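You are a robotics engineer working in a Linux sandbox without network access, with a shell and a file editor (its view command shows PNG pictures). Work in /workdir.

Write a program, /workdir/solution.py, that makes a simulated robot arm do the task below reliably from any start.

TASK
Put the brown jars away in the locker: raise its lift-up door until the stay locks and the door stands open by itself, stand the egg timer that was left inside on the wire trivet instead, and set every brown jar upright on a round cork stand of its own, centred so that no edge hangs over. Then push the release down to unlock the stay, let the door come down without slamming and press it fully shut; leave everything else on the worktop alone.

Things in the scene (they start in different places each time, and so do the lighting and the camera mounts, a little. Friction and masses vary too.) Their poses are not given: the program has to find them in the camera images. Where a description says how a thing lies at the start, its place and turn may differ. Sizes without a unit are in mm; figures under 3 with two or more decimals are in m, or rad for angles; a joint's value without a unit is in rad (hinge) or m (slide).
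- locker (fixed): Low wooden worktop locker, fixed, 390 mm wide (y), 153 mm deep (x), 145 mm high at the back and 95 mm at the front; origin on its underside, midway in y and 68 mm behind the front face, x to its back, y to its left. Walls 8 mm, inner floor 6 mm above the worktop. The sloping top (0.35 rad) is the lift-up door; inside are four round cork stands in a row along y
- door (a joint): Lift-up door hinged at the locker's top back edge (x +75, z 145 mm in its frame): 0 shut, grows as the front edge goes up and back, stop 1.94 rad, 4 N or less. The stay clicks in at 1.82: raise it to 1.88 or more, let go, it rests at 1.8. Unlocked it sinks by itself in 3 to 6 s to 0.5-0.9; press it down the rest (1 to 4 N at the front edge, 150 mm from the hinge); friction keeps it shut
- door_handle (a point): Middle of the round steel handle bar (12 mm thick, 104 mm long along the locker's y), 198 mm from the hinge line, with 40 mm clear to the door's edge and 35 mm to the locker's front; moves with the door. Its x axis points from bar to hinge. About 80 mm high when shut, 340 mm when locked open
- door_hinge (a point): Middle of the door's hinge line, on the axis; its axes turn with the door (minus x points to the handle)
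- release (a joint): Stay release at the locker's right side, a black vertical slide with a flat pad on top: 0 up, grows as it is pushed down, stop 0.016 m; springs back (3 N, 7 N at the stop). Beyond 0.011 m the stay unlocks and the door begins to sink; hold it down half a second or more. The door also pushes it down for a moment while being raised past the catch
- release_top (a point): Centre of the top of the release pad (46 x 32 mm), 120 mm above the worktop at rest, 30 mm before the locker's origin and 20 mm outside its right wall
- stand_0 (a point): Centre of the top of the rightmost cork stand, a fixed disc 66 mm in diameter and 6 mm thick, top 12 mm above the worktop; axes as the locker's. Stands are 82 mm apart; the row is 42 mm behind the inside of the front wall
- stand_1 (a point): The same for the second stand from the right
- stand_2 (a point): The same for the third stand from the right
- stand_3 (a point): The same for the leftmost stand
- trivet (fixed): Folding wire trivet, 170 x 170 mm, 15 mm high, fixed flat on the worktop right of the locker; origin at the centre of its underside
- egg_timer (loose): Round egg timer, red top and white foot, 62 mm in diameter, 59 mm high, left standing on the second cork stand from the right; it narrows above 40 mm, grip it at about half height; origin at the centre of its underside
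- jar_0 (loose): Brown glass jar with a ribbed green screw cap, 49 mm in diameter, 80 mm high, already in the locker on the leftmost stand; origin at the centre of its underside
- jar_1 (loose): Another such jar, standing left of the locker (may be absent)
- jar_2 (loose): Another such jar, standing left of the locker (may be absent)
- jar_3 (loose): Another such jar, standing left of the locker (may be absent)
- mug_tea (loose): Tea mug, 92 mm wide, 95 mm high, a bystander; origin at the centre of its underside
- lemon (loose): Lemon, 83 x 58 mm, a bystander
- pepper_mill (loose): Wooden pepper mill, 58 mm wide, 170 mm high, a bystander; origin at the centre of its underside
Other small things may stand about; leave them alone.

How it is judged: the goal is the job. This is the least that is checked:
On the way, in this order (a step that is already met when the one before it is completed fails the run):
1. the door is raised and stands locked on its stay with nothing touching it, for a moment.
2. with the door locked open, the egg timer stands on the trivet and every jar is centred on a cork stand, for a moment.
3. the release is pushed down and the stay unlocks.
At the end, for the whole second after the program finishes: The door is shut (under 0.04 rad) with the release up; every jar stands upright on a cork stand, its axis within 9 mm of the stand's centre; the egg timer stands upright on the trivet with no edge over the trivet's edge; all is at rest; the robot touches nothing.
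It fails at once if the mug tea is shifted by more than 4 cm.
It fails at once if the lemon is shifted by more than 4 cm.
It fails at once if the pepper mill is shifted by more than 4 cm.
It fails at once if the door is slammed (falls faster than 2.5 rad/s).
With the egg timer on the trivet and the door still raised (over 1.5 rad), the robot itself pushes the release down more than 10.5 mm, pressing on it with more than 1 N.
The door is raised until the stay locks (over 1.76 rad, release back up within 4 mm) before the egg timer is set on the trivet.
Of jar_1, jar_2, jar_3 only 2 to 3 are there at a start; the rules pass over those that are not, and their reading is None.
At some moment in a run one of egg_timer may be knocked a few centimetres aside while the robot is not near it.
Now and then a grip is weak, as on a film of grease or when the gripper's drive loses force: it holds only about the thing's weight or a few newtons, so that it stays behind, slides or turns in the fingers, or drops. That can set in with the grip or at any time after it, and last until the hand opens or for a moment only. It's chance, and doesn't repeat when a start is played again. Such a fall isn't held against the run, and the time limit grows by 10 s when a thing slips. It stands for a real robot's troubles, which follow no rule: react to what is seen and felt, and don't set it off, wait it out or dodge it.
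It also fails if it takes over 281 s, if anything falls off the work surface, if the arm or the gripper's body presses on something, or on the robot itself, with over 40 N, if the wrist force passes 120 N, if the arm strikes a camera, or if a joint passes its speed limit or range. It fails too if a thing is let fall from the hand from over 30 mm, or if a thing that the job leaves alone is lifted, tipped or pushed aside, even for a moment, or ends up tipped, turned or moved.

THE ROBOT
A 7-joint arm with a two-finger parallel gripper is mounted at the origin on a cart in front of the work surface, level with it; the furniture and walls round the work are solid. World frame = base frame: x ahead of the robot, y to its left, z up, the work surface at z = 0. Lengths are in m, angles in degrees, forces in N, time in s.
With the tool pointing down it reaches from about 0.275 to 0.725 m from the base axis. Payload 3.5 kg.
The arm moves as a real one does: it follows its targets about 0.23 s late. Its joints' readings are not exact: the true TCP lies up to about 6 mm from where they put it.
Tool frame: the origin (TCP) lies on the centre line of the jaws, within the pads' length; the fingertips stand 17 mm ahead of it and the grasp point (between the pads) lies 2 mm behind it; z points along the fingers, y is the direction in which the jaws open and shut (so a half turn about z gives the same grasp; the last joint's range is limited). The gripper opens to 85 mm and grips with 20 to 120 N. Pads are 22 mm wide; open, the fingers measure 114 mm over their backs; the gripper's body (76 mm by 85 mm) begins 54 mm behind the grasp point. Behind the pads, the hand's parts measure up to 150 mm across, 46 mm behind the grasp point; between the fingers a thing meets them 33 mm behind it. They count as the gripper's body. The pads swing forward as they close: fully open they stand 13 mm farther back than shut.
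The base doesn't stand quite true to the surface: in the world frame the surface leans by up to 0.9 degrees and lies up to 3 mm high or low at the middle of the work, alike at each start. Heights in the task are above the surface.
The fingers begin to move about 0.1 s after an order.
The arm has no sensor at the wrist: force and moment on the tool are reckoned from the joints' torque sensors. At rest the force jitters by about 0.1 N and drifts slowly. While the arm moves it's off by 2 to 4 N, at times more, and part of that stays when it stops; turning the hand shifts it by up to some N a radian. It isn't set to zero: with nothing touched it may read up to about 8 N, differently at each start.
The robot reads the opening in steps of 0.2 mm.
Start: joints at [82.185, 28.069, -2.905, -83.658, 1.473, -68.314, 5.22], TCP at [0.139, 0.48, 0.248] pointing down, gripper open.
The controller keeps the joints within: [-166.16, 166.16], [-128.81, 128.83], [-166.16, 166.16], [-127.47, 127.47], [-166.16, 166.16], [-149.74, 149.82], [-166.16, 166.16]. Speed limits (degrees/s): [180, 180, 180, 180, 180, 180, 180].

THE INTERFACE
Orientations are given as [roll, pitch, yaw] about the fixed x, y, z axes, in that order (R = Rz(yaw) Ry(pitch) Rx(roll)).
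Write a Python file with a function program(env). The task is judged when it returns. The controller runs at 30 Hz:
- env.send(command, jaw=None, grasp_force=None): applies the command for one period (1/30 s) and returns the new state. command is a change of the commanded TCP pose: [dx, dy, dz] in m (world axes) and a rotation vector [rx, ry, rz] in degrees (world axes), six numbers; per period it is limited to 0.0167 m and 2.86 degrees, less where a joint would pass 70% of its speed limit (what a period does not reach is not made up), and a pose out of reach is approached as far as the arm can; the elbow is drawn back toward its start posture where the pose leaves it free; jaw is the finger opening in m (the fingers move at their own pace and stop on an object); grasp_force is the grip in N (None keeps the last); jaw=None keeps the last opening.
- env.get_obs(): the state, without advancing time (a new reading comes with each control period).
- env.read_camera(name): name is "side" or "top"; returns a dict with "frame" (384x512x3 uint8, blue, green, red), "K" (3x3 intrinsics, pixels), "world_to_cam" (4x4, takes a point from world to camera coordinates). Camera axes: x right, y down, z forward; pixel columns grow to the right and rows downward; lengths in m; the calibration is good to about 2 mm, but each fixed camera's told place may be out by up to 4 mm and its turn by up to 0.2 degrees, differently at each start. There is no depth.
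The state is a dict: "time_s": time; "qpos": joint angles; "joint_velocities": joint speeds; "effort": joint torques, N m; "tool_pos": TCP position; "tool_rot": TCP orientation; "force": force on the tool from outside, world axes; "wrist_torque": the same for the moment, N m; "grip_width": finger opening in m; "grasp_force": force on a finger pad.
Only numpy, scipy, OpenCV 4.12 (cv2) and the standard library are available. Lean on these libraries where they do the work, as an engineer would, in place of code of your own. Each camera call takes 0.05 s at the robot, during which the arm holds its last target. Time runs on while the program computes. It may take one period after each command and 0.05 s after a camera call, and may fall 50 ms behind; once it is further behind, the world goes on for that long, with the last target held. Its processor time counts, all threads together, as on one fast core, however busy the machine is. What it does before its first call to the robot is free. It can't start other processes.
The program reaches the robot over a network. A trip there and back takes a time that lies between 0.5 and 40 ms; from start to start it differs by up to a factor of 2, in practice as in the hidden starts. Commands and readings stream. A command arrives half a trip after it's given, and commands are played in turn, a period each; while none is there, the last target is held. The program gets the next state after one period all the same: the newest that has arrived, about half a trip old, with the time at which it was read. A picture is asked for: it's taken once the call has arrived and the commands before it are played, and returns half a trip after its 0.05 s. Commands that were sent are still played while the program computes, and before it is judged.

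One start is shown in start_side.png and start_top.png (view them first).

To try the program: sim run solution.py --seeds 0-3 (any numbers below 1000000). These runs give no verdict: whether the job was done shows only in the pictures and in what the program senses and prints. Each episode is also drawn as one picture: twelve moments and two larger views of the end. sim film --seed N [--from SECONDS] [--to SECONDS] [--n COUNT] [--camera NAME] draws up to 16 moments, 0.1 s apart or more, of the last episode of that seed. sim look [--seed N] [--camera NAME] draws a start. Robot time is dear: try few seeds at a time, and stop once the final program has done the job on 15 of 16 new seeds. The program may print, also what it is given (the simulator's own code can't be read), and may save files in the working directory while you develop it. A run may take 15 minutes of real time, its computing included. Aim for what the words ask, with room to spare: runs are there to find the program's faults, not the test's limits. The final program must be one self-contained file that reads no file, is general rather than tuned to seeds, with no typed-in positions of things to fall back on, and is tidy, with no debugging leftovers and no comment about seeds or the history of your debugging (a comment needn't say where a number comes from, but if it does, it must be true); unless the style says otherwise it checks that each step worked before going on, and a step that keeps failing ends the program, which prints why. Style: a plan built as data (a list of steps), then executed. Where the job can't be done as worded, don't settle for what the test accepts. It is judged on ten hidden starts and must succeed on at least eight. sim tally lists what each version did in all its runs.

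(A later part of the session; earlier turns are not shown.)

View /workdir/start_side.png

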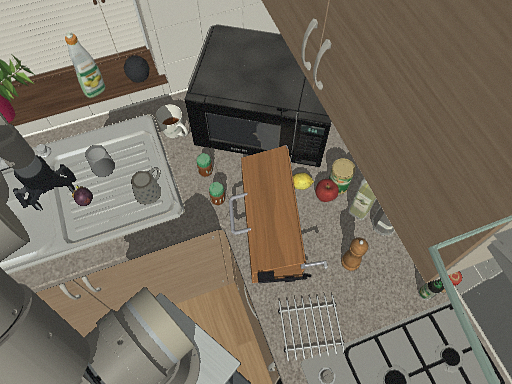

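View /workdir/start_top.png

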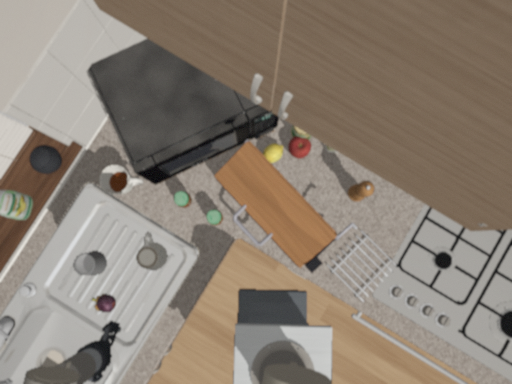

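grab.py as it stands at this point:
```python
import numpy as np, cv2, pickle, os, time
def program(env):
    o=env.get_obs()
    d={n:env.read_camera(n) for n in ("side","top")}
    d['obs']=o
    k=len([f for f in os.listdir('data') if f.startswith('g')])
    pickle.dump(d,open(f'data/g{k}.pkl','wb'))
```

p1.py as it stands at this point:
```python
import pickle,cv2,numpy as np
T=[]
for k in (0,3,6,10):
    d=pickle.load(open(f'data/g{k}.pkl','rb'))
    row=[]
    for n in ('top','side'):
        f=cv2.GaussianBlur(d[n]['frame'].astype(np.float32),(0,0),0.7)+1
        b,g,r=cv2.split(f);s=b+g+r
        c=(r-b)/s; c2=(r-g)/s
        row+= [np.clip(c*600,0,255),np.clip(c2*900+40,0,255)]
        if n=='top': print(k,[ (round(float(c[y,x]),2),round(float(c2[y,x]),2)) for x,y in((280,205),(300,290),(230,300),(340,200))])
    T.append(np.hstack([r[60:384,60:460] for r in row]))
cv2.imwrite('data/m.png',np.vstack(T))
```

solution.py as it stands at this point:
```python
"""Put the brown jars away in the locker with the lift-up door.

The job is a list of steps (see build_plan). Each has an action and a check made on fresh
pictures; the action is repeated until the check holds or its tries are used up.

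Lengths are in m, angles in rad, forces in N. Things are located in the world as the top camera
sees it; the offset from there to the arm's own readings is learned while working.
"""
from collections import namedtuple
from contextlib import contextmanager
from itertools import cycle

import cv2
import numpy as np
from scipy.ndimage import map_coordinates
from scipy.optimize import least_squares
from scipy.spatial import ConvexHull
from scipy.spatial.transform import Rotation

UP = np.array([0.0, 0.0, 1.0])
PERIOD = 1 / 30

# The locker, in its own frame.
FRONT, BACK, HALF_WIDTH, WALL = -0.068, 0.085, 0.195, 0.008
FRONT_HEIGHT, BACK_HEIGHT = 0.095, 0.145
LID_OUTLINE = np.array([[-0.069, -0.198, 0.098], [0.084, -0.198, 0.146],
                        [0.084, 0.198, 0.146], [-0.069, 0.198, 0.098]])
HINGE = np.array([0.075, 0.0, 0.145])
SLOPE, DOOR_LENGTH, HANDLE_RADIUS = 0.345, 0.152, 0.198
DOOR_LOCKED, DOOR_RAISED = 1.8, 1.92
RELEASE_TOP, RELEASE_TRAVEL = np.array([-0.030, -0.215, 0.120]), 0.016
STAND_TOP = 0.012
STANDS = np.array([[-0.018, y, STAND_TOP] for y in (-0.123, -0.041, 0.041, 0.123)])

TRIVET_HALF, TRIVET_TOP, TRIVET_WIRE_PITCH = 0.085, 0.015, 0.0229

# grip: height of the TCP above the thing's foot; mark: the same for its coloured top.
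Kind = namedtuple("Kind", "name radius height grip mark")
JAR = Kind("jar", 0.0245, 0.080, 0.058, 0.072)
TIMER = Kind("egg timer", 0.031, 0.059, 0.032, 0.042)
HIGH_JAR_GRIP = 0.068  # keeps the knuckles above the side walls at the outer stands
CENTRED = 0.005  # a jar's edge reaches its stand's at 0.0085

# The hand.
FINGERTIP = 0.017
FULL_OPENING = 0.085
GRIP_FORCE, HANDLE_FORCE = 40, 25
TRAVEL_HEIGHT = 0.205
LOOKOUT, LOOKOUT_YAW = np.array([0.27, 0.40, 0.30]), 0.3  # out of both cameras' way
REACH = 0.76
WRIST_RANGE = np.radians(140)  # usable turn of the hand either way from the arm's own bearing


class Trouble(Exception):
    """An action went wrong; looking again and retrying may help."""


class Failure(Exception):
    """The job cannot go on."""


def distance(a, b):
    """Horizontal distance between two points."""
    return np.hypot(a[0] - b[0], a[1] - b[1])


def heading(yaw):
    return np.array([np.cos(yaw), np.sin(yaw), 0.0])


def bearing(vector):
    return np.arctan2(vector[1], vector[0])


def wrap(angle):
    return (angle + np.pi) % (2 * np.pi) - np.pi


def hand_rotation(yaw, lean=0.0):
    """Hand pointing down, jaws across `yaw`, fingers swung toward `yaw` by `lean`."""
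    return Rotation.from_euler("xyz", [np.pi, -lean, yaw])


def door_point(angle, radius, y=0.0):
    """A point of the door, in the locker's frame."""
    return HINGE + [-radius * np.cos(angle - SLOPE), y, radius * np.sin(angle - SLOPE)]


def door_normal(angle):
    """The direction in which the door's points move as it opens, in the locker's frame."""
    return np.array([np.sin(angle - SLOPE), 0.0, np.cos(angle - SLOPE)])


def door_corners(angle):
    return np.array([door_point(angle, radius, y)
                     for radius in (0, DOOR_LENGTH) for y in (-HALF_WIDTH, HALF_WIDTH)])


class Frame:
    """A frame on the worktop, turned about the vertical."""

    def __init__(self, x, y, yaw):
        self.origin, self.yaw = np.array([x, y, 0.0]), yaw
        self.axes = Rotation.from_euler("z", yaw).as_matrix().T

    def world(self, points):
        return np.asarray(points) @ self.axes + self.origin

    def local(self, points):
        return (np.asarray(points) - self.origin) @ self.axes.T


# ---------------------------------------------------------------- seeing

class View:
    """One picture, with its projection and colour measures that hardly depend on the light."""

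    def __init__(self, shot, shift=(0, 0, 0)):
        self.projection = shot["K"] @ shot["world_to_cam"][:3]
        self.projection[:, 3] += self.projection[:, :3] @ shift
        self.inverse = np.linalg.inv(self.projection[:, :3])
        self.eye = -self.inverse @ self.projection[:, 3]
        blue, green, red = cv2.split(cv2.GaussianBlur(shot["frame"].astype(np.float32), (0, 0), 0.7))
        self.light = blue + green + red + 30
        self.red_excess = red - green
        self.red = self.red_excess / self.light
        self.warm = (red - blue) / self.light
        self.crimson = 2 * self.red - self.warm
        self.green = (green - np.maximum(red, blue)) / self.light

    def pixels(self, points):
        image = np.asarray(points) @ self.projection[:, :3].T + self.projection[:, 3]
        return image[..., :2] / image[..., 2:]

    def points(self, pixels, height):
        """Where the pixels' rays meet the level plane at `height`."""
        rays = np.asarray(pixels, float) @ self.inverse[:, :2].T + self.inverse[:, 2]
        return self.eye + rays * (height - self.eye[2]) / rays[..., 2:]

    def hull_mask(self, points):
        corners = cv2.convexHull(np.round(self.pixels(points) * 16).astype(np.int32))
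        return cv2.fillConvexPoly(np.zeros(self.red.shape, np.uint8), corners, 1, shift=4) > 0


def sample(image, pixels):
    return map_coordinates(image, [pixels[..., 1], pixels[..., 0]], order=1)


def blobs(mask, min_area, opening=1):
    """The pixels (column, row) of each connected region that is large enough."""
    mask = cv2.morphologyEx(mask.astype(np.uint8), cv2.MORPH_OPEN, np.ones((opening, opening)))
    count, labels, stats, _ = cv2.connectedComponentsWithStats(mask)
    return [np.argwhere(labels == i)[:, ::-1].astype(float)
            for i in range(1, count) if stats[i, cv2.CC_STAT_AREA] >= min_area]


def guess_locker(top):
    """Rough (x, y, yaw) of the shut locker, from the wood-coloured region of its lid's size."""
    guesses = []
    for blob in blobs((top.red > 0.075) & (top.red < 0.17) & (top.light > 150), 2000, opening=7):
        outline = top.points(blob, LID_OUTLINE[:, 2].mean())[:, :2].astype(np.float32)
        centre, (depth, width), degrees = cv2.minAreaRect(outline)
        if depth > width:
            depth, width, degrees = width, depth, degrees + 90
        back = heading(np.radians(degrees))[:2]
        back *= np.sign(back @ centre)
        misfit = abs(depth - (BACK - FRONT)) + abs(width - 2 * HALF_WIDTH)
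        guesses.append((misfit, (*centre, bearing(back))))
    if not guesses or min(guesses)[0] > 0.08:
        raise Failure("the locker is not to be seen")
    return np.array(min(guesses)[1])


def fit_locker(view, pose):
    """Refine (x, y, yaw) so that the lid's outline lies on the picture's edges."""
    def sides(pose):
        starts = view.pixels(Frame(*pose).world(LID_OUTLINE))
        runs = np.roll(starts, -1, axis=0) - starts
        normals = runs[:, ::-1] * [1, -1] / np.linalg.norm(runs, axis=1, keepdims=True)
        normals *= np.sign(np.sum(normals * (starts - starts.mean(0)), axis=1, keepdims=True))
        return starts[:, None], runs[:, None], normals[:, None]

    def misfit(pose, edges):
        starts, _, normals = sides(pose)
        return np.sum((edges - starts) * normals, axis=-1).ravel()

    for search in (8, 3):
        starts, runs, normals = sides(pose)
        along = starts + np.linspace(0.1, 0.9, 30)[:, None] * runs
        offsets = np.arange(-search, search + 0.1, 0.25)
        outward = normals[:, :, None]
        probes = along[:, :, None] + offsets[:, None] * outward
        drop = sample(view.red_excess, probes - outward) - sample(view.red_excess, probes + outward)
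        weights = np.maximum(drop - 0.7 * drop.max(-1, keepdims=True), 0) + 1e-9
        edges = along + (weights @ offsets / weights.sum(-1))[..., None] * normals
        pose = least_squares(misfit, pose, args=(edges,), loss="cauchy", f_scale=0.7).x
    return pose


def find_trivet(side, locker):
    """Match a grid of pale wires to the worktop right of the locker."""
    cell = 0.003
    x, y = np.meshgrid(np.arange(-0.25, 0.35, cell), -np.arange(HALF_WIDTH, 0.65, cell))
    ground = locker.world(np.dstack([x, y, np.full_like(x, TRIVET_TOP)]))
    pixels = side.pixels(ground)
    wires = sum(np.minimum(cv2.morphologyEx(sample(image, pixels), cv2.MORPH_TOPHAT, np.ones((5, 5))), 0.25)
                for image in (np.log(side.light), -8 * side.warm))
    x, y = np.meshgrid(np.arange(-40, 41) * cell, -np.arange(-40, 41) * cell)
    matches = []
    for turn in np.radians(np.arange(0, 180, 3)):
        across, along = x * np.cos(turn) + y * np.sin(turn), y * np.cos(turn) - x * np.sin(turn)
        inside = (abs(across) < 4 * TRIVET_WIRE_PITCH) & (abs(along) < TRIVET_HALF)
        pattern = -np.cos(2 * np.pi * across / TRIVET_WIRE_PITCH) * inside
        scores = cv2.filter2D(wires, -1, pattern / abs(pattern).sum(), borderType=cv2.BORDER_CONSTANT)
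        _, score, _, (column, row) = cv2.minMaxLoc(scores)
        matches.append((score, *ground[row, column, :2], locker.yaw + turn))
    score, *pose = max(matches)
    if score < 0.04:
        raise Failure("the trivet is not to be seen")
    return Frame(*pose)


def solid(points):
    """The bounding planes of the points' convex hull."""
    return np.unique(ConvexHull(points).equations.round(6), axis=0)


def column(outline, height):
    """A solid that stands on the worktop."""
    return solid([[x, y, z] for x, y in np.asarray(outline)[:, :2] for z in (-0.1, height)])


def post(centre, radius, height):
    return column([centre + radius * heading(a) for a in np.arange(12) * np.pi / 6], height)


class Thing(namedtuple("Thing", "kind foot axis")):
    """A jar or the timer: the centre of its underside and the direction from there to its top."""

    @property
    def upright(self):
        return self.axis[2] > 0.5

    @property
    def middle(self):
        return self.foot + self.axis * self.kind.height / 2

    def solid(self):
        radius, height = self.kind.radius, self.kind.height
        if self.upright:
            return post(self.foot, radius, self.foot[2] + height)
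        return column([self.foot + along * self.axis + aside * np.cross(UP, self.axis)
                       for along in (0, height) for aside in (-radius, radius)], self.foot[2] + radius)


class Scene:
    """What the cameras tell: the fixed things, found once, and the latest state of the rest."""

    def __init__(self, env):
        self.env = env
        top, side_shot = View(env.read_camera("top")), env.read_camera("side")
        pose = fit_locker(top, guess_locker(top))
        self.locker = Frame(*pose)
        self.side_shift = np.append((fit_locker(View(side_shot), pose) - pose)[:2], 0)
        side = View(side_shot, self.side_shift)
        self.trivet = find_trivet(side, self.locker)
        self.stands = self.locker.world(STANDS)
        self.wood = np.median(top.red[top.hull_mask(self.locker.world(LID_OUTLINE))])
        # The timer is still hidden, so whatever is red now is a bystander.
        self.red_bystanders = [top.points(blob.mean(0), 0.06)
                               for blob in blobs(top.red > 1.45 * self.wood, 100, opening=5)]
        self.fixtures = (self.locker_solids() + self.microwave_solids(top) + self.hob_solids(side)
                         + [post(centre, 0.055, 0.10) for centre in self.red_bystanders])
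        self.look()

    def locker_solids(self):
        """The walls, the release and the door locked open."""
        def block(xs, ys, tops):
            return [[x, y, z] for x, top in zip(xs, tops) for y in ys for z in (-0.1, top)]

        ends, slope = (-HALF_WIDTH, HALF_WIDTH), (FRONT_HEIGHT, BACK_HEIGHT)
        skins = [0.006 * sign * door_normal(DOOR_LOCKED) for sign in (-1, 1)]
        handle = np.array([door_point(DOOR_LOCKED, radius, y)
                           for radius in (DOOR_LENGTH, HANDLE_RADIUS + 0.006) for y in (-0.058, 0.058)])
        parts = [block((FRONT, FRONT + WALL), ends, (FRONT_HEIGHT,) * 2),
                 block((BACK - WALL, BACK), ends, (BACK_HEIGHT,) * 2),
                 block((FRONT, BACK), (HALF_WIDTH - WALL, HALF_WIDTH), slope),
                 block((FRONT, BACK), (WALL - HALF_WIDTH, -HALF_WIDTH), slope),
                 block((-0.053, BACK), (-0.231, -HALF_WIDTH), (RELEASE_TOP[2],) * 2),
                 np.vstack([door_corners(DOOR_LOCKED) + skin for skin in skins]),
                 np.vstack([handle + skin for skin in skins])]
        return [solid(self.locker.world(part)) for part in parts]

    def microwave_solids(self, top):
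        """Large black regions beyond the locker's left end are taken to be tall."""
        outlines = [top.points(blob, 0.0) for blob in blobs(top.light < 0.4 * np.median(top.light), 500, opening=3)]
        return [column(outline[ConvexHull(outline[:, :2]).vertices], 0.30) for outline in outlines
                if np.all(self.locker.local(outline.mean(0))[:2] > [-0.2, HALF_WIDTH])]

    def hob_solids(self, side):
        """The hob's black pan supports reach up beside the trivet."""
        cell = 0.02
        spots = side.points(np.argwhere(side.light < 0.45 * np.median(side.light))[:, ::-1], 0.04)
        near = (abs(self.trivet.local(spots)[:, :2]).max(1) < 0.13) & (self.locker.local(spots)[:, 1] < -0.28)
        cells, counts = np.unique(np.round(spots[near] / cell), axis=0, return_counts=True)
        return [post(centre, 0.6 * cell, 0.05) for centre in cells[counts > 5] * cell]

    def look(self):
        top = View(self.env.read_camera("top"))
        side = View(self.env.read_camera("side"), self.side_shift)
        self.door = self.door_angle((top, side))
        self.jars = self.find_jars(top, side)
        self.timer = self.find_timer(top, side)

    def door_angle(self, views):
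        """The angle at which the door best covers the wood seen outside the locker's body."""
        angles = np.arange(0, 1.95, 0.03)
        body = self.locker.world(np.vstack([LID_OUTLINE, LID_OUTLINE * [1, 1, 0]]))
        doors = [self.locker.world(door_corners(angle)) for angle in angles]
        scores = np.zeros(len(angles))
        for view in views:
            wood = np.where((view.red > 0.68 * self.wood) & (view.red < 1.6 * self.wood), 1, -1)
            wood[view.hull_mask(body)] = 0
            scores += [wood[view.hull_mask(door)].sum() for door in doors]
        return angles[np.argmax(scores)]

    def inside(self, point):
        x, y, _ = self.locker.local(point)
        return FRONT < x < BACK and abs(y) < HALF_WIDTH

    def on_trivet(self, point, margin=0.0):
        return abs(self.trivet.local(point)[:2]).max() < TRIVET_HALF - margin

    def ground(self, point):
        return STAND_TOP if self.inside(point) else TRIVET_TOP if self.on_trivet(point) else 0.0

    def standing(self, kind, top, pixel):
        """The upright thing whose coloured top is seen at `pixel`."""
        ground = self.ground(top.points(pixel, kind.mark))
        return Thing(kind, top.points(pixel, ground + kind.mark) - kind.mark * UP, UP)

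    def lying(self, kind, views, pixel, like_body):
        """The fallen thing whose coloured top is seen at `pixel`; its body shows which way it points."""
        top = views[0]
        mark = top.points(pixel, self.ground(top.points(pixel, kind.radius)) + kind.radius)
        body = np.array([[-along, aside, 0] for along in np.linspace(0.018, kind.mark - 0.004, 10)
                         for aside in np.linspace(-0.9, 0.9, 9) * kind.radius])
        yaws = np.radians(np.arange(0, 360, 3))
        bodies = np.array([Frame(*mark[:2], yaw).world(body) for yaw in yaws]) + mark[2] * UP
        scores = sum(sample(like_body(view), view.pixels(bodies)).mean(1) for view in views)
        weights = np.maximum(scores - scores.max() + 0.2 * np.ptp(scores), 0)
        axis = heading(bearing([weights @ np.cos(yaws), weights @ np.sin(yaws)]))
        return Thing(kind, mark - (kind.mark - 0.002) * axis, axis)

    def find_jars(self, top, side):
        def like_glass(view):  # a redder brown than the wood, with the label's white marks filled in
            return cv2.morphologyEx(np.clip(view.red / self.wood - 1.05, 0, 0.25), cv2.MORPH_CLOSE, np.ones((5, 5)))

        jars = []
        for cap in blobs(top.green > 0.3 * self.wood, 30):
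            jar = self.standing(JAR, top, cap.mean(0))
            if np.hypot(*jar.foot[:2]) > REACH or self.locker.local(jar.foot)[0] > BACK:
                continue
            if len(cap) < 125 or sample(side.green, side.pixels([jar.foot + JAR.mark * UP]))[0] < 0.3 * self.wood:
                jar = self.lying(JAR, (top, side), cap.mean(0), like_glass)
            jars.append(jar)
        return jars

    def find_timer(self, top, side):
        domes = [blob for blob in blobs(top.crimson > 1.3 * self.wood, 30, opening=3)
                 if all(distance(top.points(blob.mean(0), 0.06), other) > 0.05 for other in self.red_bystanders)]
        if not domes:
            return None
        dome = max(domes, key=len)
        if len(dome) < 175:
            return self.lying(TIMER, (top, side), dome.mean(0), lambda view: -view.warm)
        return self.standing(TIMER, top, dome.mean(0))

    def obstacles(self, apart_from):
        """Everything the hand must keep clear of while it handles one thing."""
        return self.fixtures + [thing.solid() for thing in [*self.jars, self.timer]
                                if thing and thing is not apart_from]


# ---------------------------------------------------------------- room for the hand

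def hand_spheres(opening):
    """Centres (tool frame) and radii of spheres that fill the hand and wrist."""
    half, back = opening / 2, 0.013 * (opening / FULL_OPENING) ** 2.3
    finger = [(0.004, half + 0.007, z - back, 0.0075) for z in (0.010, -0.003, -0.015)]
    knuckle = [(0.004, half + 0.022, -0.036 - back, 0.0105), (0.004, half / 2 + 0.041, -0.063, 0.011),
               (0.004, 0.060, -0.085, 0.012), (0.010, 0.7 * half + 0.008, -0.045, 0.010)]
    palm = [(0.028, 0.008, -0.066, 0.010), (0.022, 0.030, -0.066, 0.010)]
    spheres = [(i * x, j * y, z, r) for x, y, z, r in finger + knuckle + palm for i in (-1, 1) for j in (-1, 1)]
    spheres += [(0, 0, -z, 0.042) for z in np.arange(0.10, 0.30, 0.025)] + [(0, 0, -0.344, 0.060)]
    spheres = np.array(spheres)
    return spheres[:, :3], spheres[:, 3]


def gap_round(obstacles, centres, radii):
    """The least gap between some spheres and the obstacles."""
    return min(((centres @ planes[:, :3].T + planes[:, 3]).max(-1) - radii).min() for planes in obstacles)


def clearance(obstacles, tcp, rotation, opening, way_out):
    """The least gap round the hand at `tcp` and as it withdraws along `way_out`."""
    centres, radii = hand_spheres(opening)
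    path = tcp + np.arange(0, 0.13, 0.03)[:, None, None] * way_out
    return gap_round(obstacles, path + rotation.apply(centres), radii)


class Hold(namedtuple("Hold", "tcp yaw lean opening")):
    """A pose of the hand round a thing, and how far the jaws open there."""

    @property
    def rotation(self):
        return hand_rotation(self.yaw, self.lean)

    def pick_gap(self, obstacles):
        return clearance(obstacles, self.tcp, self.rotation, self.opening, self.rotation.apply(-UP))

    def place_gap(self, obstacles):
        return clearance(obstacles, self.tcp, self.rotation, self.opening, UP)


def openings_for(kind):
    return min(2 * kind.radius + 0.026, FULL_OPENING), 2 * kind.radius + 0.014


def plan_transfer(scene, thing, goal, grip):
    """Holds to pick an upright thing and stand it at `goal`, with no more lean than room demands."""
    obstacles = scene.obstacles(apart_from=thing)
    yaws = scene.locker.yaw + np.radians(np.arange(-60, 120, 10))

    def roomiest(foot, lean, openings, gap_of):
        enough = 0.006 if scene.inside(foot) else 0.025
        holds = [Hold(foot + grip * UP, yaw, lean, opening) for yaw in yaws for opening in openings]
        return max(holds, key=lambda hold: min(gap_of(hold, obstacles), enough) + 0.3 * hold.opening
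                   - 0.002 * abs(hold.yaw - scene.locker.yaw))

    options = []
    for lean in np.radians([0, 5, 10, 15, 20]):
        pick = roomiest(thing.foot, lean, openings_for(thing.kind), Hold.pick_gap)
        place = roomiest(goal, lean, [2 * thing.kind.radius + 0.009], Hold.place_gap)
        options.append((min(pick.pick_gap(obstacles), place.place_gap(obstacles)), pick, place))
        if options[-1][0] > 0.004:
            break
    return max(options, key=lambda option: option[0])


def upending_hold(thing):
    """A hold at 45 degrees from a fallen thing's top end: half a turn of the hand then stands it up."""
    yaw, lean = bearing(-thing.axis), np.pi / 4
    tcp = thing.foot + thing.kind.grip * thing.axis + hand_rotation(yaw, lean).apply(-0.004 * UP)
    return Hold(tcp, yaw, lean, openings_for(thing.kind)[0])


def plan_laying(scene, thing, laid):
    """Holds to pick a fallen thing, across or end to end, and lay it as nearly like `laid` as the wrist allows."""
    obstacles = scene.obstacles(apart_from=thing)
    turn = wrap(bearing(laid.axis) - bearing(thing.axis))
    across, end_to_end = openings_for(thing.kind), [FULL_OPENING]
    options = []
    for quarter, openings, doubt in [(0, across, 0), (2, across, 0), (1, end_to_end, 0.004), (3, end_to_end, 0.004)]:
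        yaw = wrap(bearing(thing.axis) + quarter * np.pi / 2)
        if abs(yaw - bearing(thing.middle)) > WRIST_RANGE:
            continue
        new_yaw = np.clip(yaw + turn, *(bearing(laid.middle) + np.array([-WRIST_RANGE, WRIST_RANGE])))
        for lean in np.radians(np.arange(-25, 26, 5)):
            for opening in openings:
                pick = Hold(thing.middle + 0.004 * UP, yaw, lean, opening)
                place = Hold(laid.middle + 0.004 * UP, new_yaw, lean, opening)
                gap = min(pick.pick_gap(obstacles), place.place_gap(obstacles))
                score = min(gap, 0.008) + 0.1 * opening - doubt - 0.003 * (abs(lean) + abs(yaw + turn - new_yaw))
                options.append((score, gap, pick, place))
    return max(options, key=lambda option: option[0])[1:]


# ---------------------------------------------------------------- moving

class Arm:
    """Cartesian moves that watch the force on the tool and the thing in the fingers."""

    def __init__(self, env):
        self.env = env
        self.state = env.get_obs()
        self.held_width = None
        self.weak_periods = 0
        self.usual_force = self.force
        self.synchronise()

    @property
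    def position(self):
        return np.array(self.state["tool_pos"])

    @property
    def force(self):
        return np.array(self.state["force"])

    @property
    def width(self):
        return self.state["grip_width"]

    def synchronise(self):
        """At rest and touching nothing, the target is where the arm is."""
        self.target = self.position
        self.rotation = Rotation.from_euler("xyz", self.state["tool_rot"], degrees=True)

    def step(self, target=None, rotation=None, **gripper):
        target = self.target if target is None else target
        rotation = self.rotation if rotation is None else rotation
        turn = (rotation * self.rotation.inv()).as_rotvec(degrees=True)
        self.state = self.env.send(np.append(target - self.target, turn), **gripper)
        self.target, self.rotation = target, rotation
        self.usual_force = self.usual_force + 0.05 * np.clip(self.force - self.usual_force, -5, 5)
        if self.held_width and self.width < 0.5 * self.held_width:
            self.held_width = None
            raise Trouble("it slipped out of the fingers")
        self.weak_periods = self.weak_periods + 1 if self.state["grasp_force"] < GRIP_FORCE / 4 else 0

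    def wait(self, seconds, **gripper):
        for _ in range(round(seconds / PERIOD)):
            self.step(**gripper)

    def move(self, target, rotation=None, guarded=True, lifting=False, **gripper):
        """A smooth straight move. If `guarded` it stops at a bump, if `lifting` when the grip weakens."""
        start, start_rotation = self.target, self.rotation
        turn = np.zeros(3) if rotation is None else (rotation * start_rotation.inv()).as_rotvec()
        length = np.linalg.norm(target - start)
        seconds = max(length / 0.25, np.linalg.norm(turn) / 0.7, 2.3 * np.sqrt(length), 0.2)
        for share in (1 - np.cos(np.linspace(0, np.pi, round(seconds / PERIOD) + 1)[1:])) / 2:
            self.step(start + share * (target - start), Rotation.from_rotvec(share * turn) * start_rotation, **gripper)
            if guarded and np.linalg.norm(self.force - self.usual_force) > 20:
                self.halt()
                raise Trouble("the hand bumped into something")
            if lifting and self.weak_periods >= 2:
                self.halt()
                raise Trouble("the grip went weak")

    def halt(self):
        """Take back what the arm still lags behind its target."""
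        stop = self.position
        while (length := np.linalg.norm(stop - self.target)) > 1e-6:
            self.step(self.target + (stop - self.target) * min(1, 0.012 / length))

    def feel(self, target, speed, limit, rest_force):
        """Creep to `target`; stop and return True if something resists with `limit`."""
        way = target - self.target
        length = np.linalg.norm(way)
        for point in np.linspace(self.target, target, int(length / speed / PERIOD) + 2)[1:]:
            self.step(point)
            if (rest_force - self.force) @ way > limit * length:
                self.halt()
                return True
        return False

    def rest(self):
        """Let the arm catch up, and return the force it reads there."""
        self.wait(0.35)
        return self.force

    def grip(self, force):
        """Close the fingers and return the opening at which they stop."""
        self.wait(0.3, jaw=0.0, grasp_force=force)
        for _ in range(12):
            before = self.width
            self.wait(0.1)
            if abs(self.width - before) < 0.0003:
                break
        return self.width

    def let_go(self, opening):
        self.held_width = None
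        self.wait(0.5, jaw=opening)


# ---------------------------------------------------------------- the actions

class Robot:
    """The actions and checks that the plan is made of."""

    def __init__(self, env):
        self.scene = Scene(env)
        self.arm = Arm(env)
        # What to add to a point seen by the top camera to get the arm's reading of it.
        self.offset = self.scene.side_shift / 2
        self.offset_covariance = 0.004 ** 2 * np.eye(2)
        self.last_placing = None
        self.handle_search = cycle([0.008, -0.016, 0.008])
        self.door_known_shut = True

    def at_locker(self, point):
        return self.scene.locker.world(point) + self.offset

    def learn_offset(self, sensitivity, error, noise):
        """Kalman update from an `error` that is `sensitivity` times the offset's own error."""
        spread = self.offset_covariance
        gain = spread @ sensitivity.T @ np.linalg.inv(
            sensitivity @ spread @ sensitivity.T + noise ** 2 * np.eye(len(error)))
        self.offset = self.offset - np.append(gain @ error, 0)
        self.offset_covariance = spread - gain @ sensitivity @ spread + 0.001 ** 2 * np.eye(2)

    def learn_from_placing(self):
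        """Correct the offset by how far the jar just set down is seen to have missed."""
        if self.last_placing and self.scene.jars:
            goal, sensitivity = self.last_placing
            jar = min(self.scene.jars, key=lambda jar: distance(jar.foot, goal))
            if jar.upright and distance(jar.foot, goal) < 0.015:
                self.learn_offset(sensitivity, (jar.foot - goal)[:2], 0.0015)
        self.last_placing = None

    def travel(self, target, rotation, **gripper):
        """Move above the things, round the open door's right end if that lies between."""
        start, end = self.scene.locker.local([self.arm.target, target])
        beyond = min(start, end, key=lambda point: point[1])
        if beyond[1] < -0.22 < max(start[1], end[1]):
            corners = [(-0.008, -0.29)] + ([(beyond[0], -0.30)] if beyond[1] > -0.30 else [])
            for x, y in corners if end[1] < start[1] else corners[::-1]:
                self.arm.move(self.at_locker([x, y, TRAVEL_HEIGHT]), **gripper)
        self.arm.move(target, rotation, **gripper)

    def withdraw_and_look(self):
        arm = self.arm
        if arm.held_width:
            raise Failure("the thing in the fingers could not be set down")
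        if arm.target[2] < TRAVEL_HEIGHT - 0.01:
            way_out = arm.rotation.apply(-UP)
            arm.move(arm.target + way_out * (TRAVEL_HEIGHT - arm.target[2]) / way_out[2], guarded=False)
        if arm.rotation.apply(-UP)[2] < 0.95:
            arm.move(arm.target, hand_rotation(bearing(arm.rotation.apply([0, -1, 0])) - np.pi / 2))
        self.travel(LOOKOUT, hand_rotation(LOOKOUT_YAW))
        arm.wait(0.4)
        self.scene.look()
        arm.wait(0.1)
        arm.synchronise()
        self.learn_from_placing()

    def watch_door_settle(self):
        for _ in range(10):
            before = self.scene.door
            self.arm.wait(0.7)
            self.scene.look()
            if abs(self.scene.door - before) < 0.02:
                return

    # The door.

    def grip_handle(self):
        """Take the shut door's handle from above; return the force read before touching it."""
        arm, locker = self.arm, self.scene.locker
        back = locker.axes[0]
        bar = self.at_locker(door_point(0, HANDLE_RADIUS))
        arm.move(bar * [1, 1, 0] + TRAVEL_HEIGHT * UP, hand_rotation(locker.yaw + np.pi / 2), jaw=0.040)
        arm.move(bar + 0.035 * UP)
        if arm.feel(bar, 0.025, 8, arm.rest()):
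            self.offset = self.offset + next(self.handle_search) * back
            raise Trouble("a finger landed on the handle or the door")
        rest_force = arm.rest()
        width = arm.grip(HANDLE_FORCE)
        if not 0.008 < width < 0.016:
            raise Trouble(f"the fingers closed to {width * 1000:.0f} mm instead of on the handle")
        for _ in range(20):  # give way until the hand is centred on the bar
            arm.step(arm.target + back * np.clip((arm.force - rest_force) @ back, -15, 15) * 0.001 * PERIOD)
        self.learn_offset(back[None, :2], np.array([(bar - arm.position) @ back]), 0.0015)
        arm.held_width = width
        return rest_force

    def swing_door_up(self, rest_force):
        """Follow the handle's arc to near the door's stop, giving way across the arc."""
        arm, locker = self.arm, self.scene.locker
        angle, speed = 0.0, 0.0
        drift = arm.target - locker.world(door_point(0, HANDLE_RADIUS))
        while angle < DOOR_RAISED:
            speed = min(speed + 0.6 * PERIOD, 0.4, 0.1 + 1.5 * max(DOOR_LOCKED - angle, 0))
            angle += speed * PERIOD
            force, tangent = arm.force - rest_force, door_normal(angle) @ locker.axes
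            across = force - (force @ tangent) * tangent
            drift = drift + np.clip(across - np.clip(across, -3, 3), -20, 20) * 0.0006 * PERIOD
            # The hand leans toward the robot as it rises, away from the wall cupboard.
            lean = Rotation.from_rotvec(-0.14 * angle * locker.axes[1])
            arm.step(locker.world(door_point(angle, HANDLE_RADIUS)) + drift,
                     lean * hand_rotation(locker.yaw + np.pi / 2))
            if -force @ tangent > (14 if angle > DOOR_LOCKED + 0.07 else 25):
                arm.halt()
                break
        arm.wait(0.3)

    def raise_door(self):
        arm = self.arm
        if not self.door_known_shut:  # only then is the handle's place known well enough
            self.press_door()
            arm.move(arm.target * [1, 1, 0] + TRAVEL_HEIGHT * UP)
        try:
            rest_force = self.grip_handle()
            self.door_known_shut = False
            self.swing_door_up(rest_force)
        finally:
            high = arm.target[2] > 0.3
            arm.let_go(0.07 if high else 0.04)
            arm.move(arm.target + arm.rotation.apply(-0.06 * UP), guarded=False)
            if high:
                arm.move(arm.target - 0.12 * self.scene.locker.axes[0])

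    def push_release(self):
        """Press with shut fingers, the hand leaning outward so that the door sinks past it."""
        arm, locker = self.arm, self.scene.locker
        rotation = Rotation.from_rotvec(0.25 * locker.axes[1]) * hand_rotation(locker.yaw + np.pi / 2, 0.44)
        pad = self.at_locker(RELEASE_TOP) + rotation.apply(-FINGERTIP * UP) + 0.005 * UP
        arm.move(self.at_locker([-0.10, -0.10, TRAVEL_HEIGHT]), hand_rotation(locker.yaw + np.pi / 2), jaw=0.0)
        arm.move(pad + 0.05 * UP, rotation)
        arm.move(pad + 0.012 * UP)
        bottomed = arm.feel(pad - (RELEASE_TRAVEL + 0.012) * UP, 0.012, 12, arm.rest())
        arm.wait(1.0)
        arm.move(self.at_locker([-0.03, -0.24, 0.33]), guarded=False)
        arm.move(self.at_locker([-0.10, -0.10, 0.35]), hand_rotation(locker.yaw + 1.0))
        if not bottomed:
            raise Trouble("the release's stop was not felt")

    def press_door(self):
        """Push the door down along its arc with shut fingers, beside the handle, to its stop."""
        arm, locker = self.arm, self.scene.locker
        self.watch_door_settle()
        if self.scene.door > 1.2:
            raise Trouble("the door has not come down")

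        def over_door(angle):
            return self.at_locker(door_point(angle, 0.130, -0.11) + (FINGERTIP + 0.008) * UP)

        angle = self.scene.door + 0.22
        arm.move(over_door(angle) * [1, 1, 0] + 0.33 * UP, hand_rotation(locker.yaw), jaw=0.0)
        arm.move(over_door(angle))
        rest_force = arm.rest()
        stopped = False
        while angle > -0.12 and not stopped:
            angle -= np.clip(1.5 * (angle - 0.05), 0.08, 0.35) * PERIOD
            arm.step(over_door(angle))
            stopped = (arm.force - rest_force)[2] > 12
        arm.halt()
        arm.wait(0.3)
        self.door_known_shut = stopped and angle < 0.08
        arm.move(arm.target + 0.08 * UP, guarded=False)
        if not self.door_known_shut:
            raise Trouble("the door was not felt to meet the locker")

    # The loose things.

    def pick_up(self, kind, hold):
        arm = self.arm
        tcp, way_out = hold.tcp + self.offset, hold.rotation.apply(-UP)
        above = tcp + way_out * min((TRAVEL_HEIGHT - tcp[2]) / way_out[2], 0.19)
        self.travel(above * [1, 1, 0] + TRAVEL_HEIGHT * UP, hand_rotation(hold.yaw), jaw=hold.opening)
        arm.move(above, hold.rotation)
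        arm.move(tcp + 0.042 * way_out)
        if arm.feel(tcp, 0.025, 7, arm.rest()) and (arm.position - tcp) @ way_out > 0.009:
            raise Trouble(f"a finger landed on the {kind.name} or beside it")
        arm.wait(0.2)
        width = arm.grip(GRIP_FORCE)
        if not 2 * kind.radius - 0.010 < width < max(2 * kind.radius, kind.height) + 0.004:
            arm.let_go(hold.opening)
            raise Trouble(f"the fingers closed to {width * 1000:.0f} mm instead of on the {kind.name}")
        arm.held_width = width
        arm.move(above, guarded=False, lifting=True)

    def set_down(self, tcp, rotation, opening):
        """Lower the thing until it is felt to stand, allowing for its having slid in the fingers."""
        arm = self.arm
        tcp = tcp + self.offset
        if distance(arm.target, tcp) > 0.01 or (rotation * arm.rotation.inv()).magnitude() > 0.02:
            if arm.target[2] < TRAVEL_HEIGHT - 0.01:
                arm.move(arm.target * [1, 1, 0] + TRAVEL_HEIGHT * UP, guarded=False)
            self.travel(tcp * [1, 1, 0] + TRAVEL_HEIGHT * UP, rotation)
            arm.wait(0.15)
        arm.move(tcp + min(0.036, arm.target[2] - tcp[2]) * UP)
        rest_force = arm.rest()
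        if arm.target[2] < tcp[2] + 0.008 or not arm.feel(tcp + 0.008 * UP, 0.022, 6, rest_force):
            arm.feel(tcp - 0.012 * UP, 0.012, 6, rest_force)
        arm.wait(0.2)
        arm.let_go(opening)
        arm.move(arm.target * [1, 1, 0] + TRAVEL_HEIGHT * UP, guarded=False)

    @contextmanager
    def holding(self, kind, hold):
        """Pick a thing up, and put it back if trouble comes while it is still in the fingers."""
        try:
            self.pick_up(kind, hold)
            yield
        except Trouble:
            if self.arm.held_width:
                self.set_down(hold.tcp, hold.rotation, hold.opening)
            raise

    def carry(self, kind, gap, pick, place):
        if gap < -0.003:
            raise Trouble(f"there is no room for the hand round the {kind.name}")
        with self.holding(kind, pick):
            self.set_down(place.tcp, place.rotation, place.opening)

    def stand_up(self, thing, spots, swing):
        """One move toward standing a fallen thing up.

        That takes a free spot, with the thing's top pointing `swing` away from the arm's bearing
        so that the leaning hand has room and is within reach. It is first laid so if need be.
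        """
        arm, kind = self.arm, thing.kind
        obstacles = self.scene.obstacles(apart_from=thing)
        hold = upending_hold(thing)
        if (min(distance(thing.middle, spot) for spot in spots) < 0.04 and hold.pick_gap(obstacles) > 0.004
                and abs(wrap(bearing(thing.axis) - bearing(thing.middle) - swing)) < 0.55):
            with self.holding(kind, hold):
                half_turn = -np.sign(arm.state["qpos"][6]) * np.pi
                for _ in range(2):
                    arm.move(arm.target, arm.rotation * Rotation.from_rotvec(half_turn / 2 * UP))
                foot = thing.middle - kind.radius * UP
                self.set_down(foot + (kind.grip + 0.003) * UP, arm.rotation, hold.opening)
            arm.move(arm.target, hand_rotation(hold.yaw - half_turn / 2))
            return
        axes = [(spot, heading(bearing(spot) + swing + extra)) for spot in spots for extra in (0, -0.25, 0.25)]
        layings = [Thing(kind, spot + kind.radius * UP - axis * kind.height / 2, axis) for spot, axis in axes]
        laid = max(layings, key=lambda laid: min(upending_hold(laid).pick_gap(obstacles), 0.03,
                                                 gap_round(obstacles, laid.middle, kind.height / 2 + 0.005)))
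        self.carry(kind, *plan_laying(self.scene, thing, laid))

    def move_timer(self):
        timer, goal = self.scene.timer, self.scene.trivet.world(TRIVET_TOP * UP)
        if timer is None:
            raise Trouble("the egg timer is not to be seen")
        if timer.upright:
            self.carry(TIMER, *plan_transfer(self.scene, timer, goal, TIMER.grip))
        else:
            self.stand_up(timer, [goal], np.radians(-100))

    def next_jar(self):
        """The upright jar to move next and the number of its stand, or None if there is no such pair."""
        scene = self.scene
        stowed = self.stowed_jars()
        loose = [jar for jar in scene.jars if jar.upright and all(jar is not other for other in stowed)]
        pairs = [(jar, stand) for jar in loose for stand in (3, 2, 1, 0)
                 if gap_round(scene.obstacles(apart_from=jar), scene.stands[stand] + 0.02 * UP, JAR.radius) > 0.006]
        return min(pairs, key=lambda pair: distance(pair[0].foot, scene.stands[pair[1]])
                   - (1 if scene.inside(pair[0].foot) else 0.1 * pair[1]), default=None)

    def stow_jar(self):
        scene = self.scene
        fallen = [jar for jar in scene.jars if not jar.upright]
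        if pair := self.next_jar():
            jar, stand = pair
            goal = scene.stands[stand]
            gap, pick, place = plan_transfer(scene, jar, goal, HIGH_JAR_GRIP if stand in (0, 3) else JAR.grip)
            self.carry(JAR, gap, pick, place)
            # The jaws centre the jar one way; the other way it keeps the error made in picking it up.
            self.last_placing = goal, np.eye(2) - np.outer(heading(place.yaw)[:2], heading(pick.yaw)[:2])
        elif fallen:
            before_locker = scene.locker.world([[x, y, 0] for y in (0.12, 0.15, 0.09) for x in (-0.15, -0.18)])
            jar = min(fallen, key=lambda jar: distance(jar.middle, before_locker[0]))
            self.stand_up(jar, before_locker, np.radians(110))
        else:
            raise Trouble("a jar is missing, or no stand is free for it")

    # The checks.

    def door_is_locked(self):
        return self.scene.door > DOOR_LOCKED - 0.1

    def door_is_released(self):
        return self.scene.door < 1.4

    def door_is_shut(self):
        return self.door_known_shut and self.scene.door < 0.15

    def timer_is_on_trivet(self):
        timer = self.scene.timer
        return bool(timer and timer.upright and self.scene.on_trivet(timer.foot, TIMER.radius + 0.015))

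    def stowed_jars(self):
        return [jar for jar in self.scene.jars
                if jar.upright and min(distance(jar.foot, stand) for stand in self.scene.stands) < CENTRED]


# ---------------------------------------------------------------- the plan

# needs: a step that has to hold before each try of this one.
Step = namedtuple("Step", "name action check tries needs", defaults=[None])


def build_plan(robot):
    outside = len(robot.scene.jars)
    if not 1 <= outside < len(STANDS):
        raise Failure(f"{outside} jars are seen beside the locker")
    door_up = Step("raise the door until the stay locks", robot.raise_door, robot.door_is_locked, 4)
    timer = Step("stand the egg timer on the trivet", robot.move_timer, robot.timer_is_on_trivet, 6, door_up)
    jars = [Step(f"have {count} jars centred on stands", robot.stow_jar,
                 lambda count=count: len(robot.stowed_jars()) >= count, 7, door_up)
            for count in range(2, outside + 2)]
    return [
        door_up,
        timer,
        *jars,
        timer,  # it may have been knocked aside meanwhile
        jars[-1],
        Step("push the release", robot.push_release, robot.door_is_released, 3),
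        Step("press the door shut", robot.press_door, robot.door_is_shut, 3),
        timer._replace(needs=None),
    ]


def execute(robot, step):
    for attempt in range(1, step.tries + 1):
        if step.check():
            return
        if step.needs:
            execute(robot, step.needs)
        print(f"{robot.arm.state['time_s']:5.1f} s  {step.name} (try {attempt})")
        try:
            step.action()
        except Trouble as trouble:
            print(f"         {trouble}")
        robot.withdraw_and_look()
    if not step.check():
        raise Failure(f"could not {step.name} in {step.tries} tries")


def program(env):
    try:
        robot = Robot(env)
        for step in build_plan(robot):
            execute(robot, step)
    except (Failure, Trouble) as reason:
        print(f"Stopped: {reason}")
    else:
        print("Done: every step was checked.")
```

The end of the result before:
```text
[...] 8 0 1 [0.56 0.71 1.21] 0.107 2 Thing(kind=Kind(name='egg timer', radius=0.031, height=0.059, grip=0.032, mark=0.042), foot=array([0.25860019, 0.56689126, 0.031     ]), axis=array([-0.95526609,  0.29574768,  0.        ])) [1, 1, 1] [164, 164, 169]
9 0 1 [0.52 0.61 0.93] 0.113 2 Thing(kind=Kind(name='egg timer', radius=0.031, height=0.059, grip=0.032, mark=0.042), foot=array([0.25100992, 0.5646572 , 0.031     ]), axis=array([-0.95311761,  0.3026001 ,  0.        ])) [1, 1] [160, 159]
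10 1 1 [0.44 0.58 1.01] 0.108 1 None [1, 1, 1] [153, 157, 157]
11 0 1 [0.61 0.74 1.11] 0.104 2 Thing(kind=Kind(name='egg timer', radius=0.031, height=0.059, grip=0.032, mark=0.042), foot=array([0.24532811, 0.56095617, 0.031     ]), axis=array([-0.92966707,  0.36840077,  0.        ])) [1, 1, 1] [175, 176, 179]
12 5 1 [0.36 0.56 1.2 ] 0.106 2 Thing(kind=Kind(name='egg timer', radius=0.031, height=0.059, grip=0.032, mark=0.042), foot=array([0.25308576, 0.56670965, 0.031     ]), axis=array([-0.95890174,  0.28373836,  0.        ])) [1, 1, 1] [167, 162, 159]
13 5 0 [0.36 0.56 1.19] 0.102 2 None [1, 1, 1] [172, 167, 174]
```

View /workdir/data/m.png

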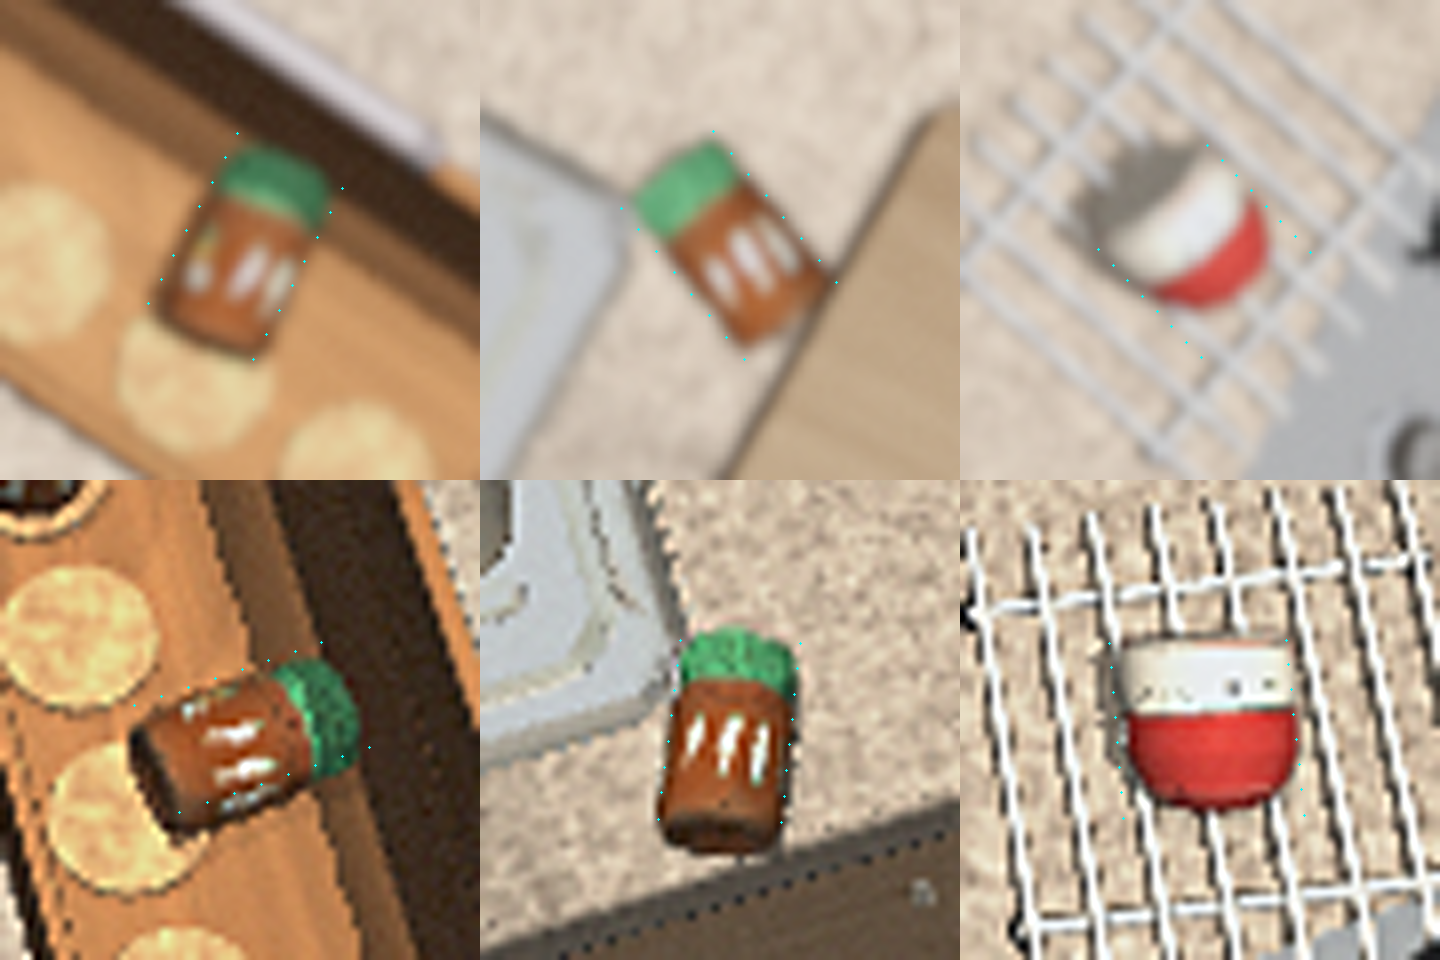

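```bash
cd /workdir; python3 - <<'E'
s=open('solution.py').read()
def rep(a,b):
    global s
    assert s.count(a)==1,a
    s=s.replace(a,b)
rep('''    def hull_mask(''','''    def black(self, share):
        """Pixels within `share` of the way from the picture's darkest to its bright parts."""
        darkest, bright = np.percentile(self.light, [0.3, 75])
        return self.light < darkest + share * (bright - darkest)

    def hull_mask(''')
rep("blobs(top.light < 0.4 * np.median(top.light), 500, opening=3)","blobs(top.black(0.12), 400, opening=3)")
rep("side.light < 0.45 * np.median(side.light)","side.black(0.25)")
rep('''        self.red_bystanders = [top.points(blob.mean(0), 0.06)
                               for blob in blobs(top.red > 1.45 * self.wood, 100, opening=5)]''',
'''        red = (top.red > 1.35 * self.wood) | (top.crimson > self.wood)
        self.red_bystanders = [top.points(blob.mean(0), 0.06) for blob in blobs(red, 60, opening=5)]''')
rep('''        domes = [blob for blob in blobs(top.crimson > 1.3 * self.wood, 30, opening=3)
                 if all(distance(top.points(blob.mean(0), 0.06), other) > 0.05 for other in self.red_bystanders)]
''','''        def is_new(blob):
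            spot = top.points(blob.mean(0), 0.06)
            return (self.locker.local(spot)[1] < HALF_WIDTH
                    and all(distance(spot, other) > 0.05 for other in self.red_bystanders))

        domes = list(filter(is_new, blobs(top.crimson > 1.3 * self.wood, 30, opening=3)))
''')
open('solution.py','w').write(s)
E
cat > off3.py <<'E'
import pickle,numpy as np,cv2,solution as S
class E:
    def __init__(s,d):s.d=d
    def read_camera(s,n):return s.d[n]
T=[]
for k in range(14):
    d=pickle.load(open(f'data/g{k}.pkl','rb'));s=S.Scene(E(d));v=S.View(d['side'],s.side_shift);t=S.View(d['top'])
    print(k,len(s.hob_solids(v)),len(s.microwave_solids(t)),len(s.red_bystanders),s.timer,[int(j.upright) for j in s.jars])
    g=np.stack(np.meshgrid(np.arange(90,420),np.arange(80,340)),-1);P=t.points(g,0.04);m=np.zeros(g.shape[:2],bool)
    for pl in s.fixtures:m|=(P@pl[:,:3].T+pl[:,3]).max(-1)<0
    im=d['top']['frame'][80:340,90:420].copy();im[m]=im[m]//2+np.array([127,0,0],np.uint8);T.append(im)
T.append(T[0]*0)
cv2.imwrite('data/m.png',np.vstack([np.hstack(T[i:i+5]) for i in(0,5,10)]))
E
python3 off3.py
```

View /workdir/data/m.png

```text
0 8 1 3 None [1, 1, 1]
1 6 1 3 None [1, 1, 1]
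2 7 1 3 None [1, 1]
3 6 1 3 None [1, 1, 1]
4 7 1 3 None [1, 1]
5 5 1 3 None [1, 1, 1]
6 7 1 3 None [1, 1, 1]
7 7 1 3 None [1, 1]
8 4 1 3 None [1, 1, 1]
9 6 1 3 None [1, 1]
10 5 1 2 None [1, 1, 1]
11 4 1 3 None [1, 1, 1]
12 5 1 3 None [1, 1, 1]
13 6 1 2 None [1, 1, 1]
```

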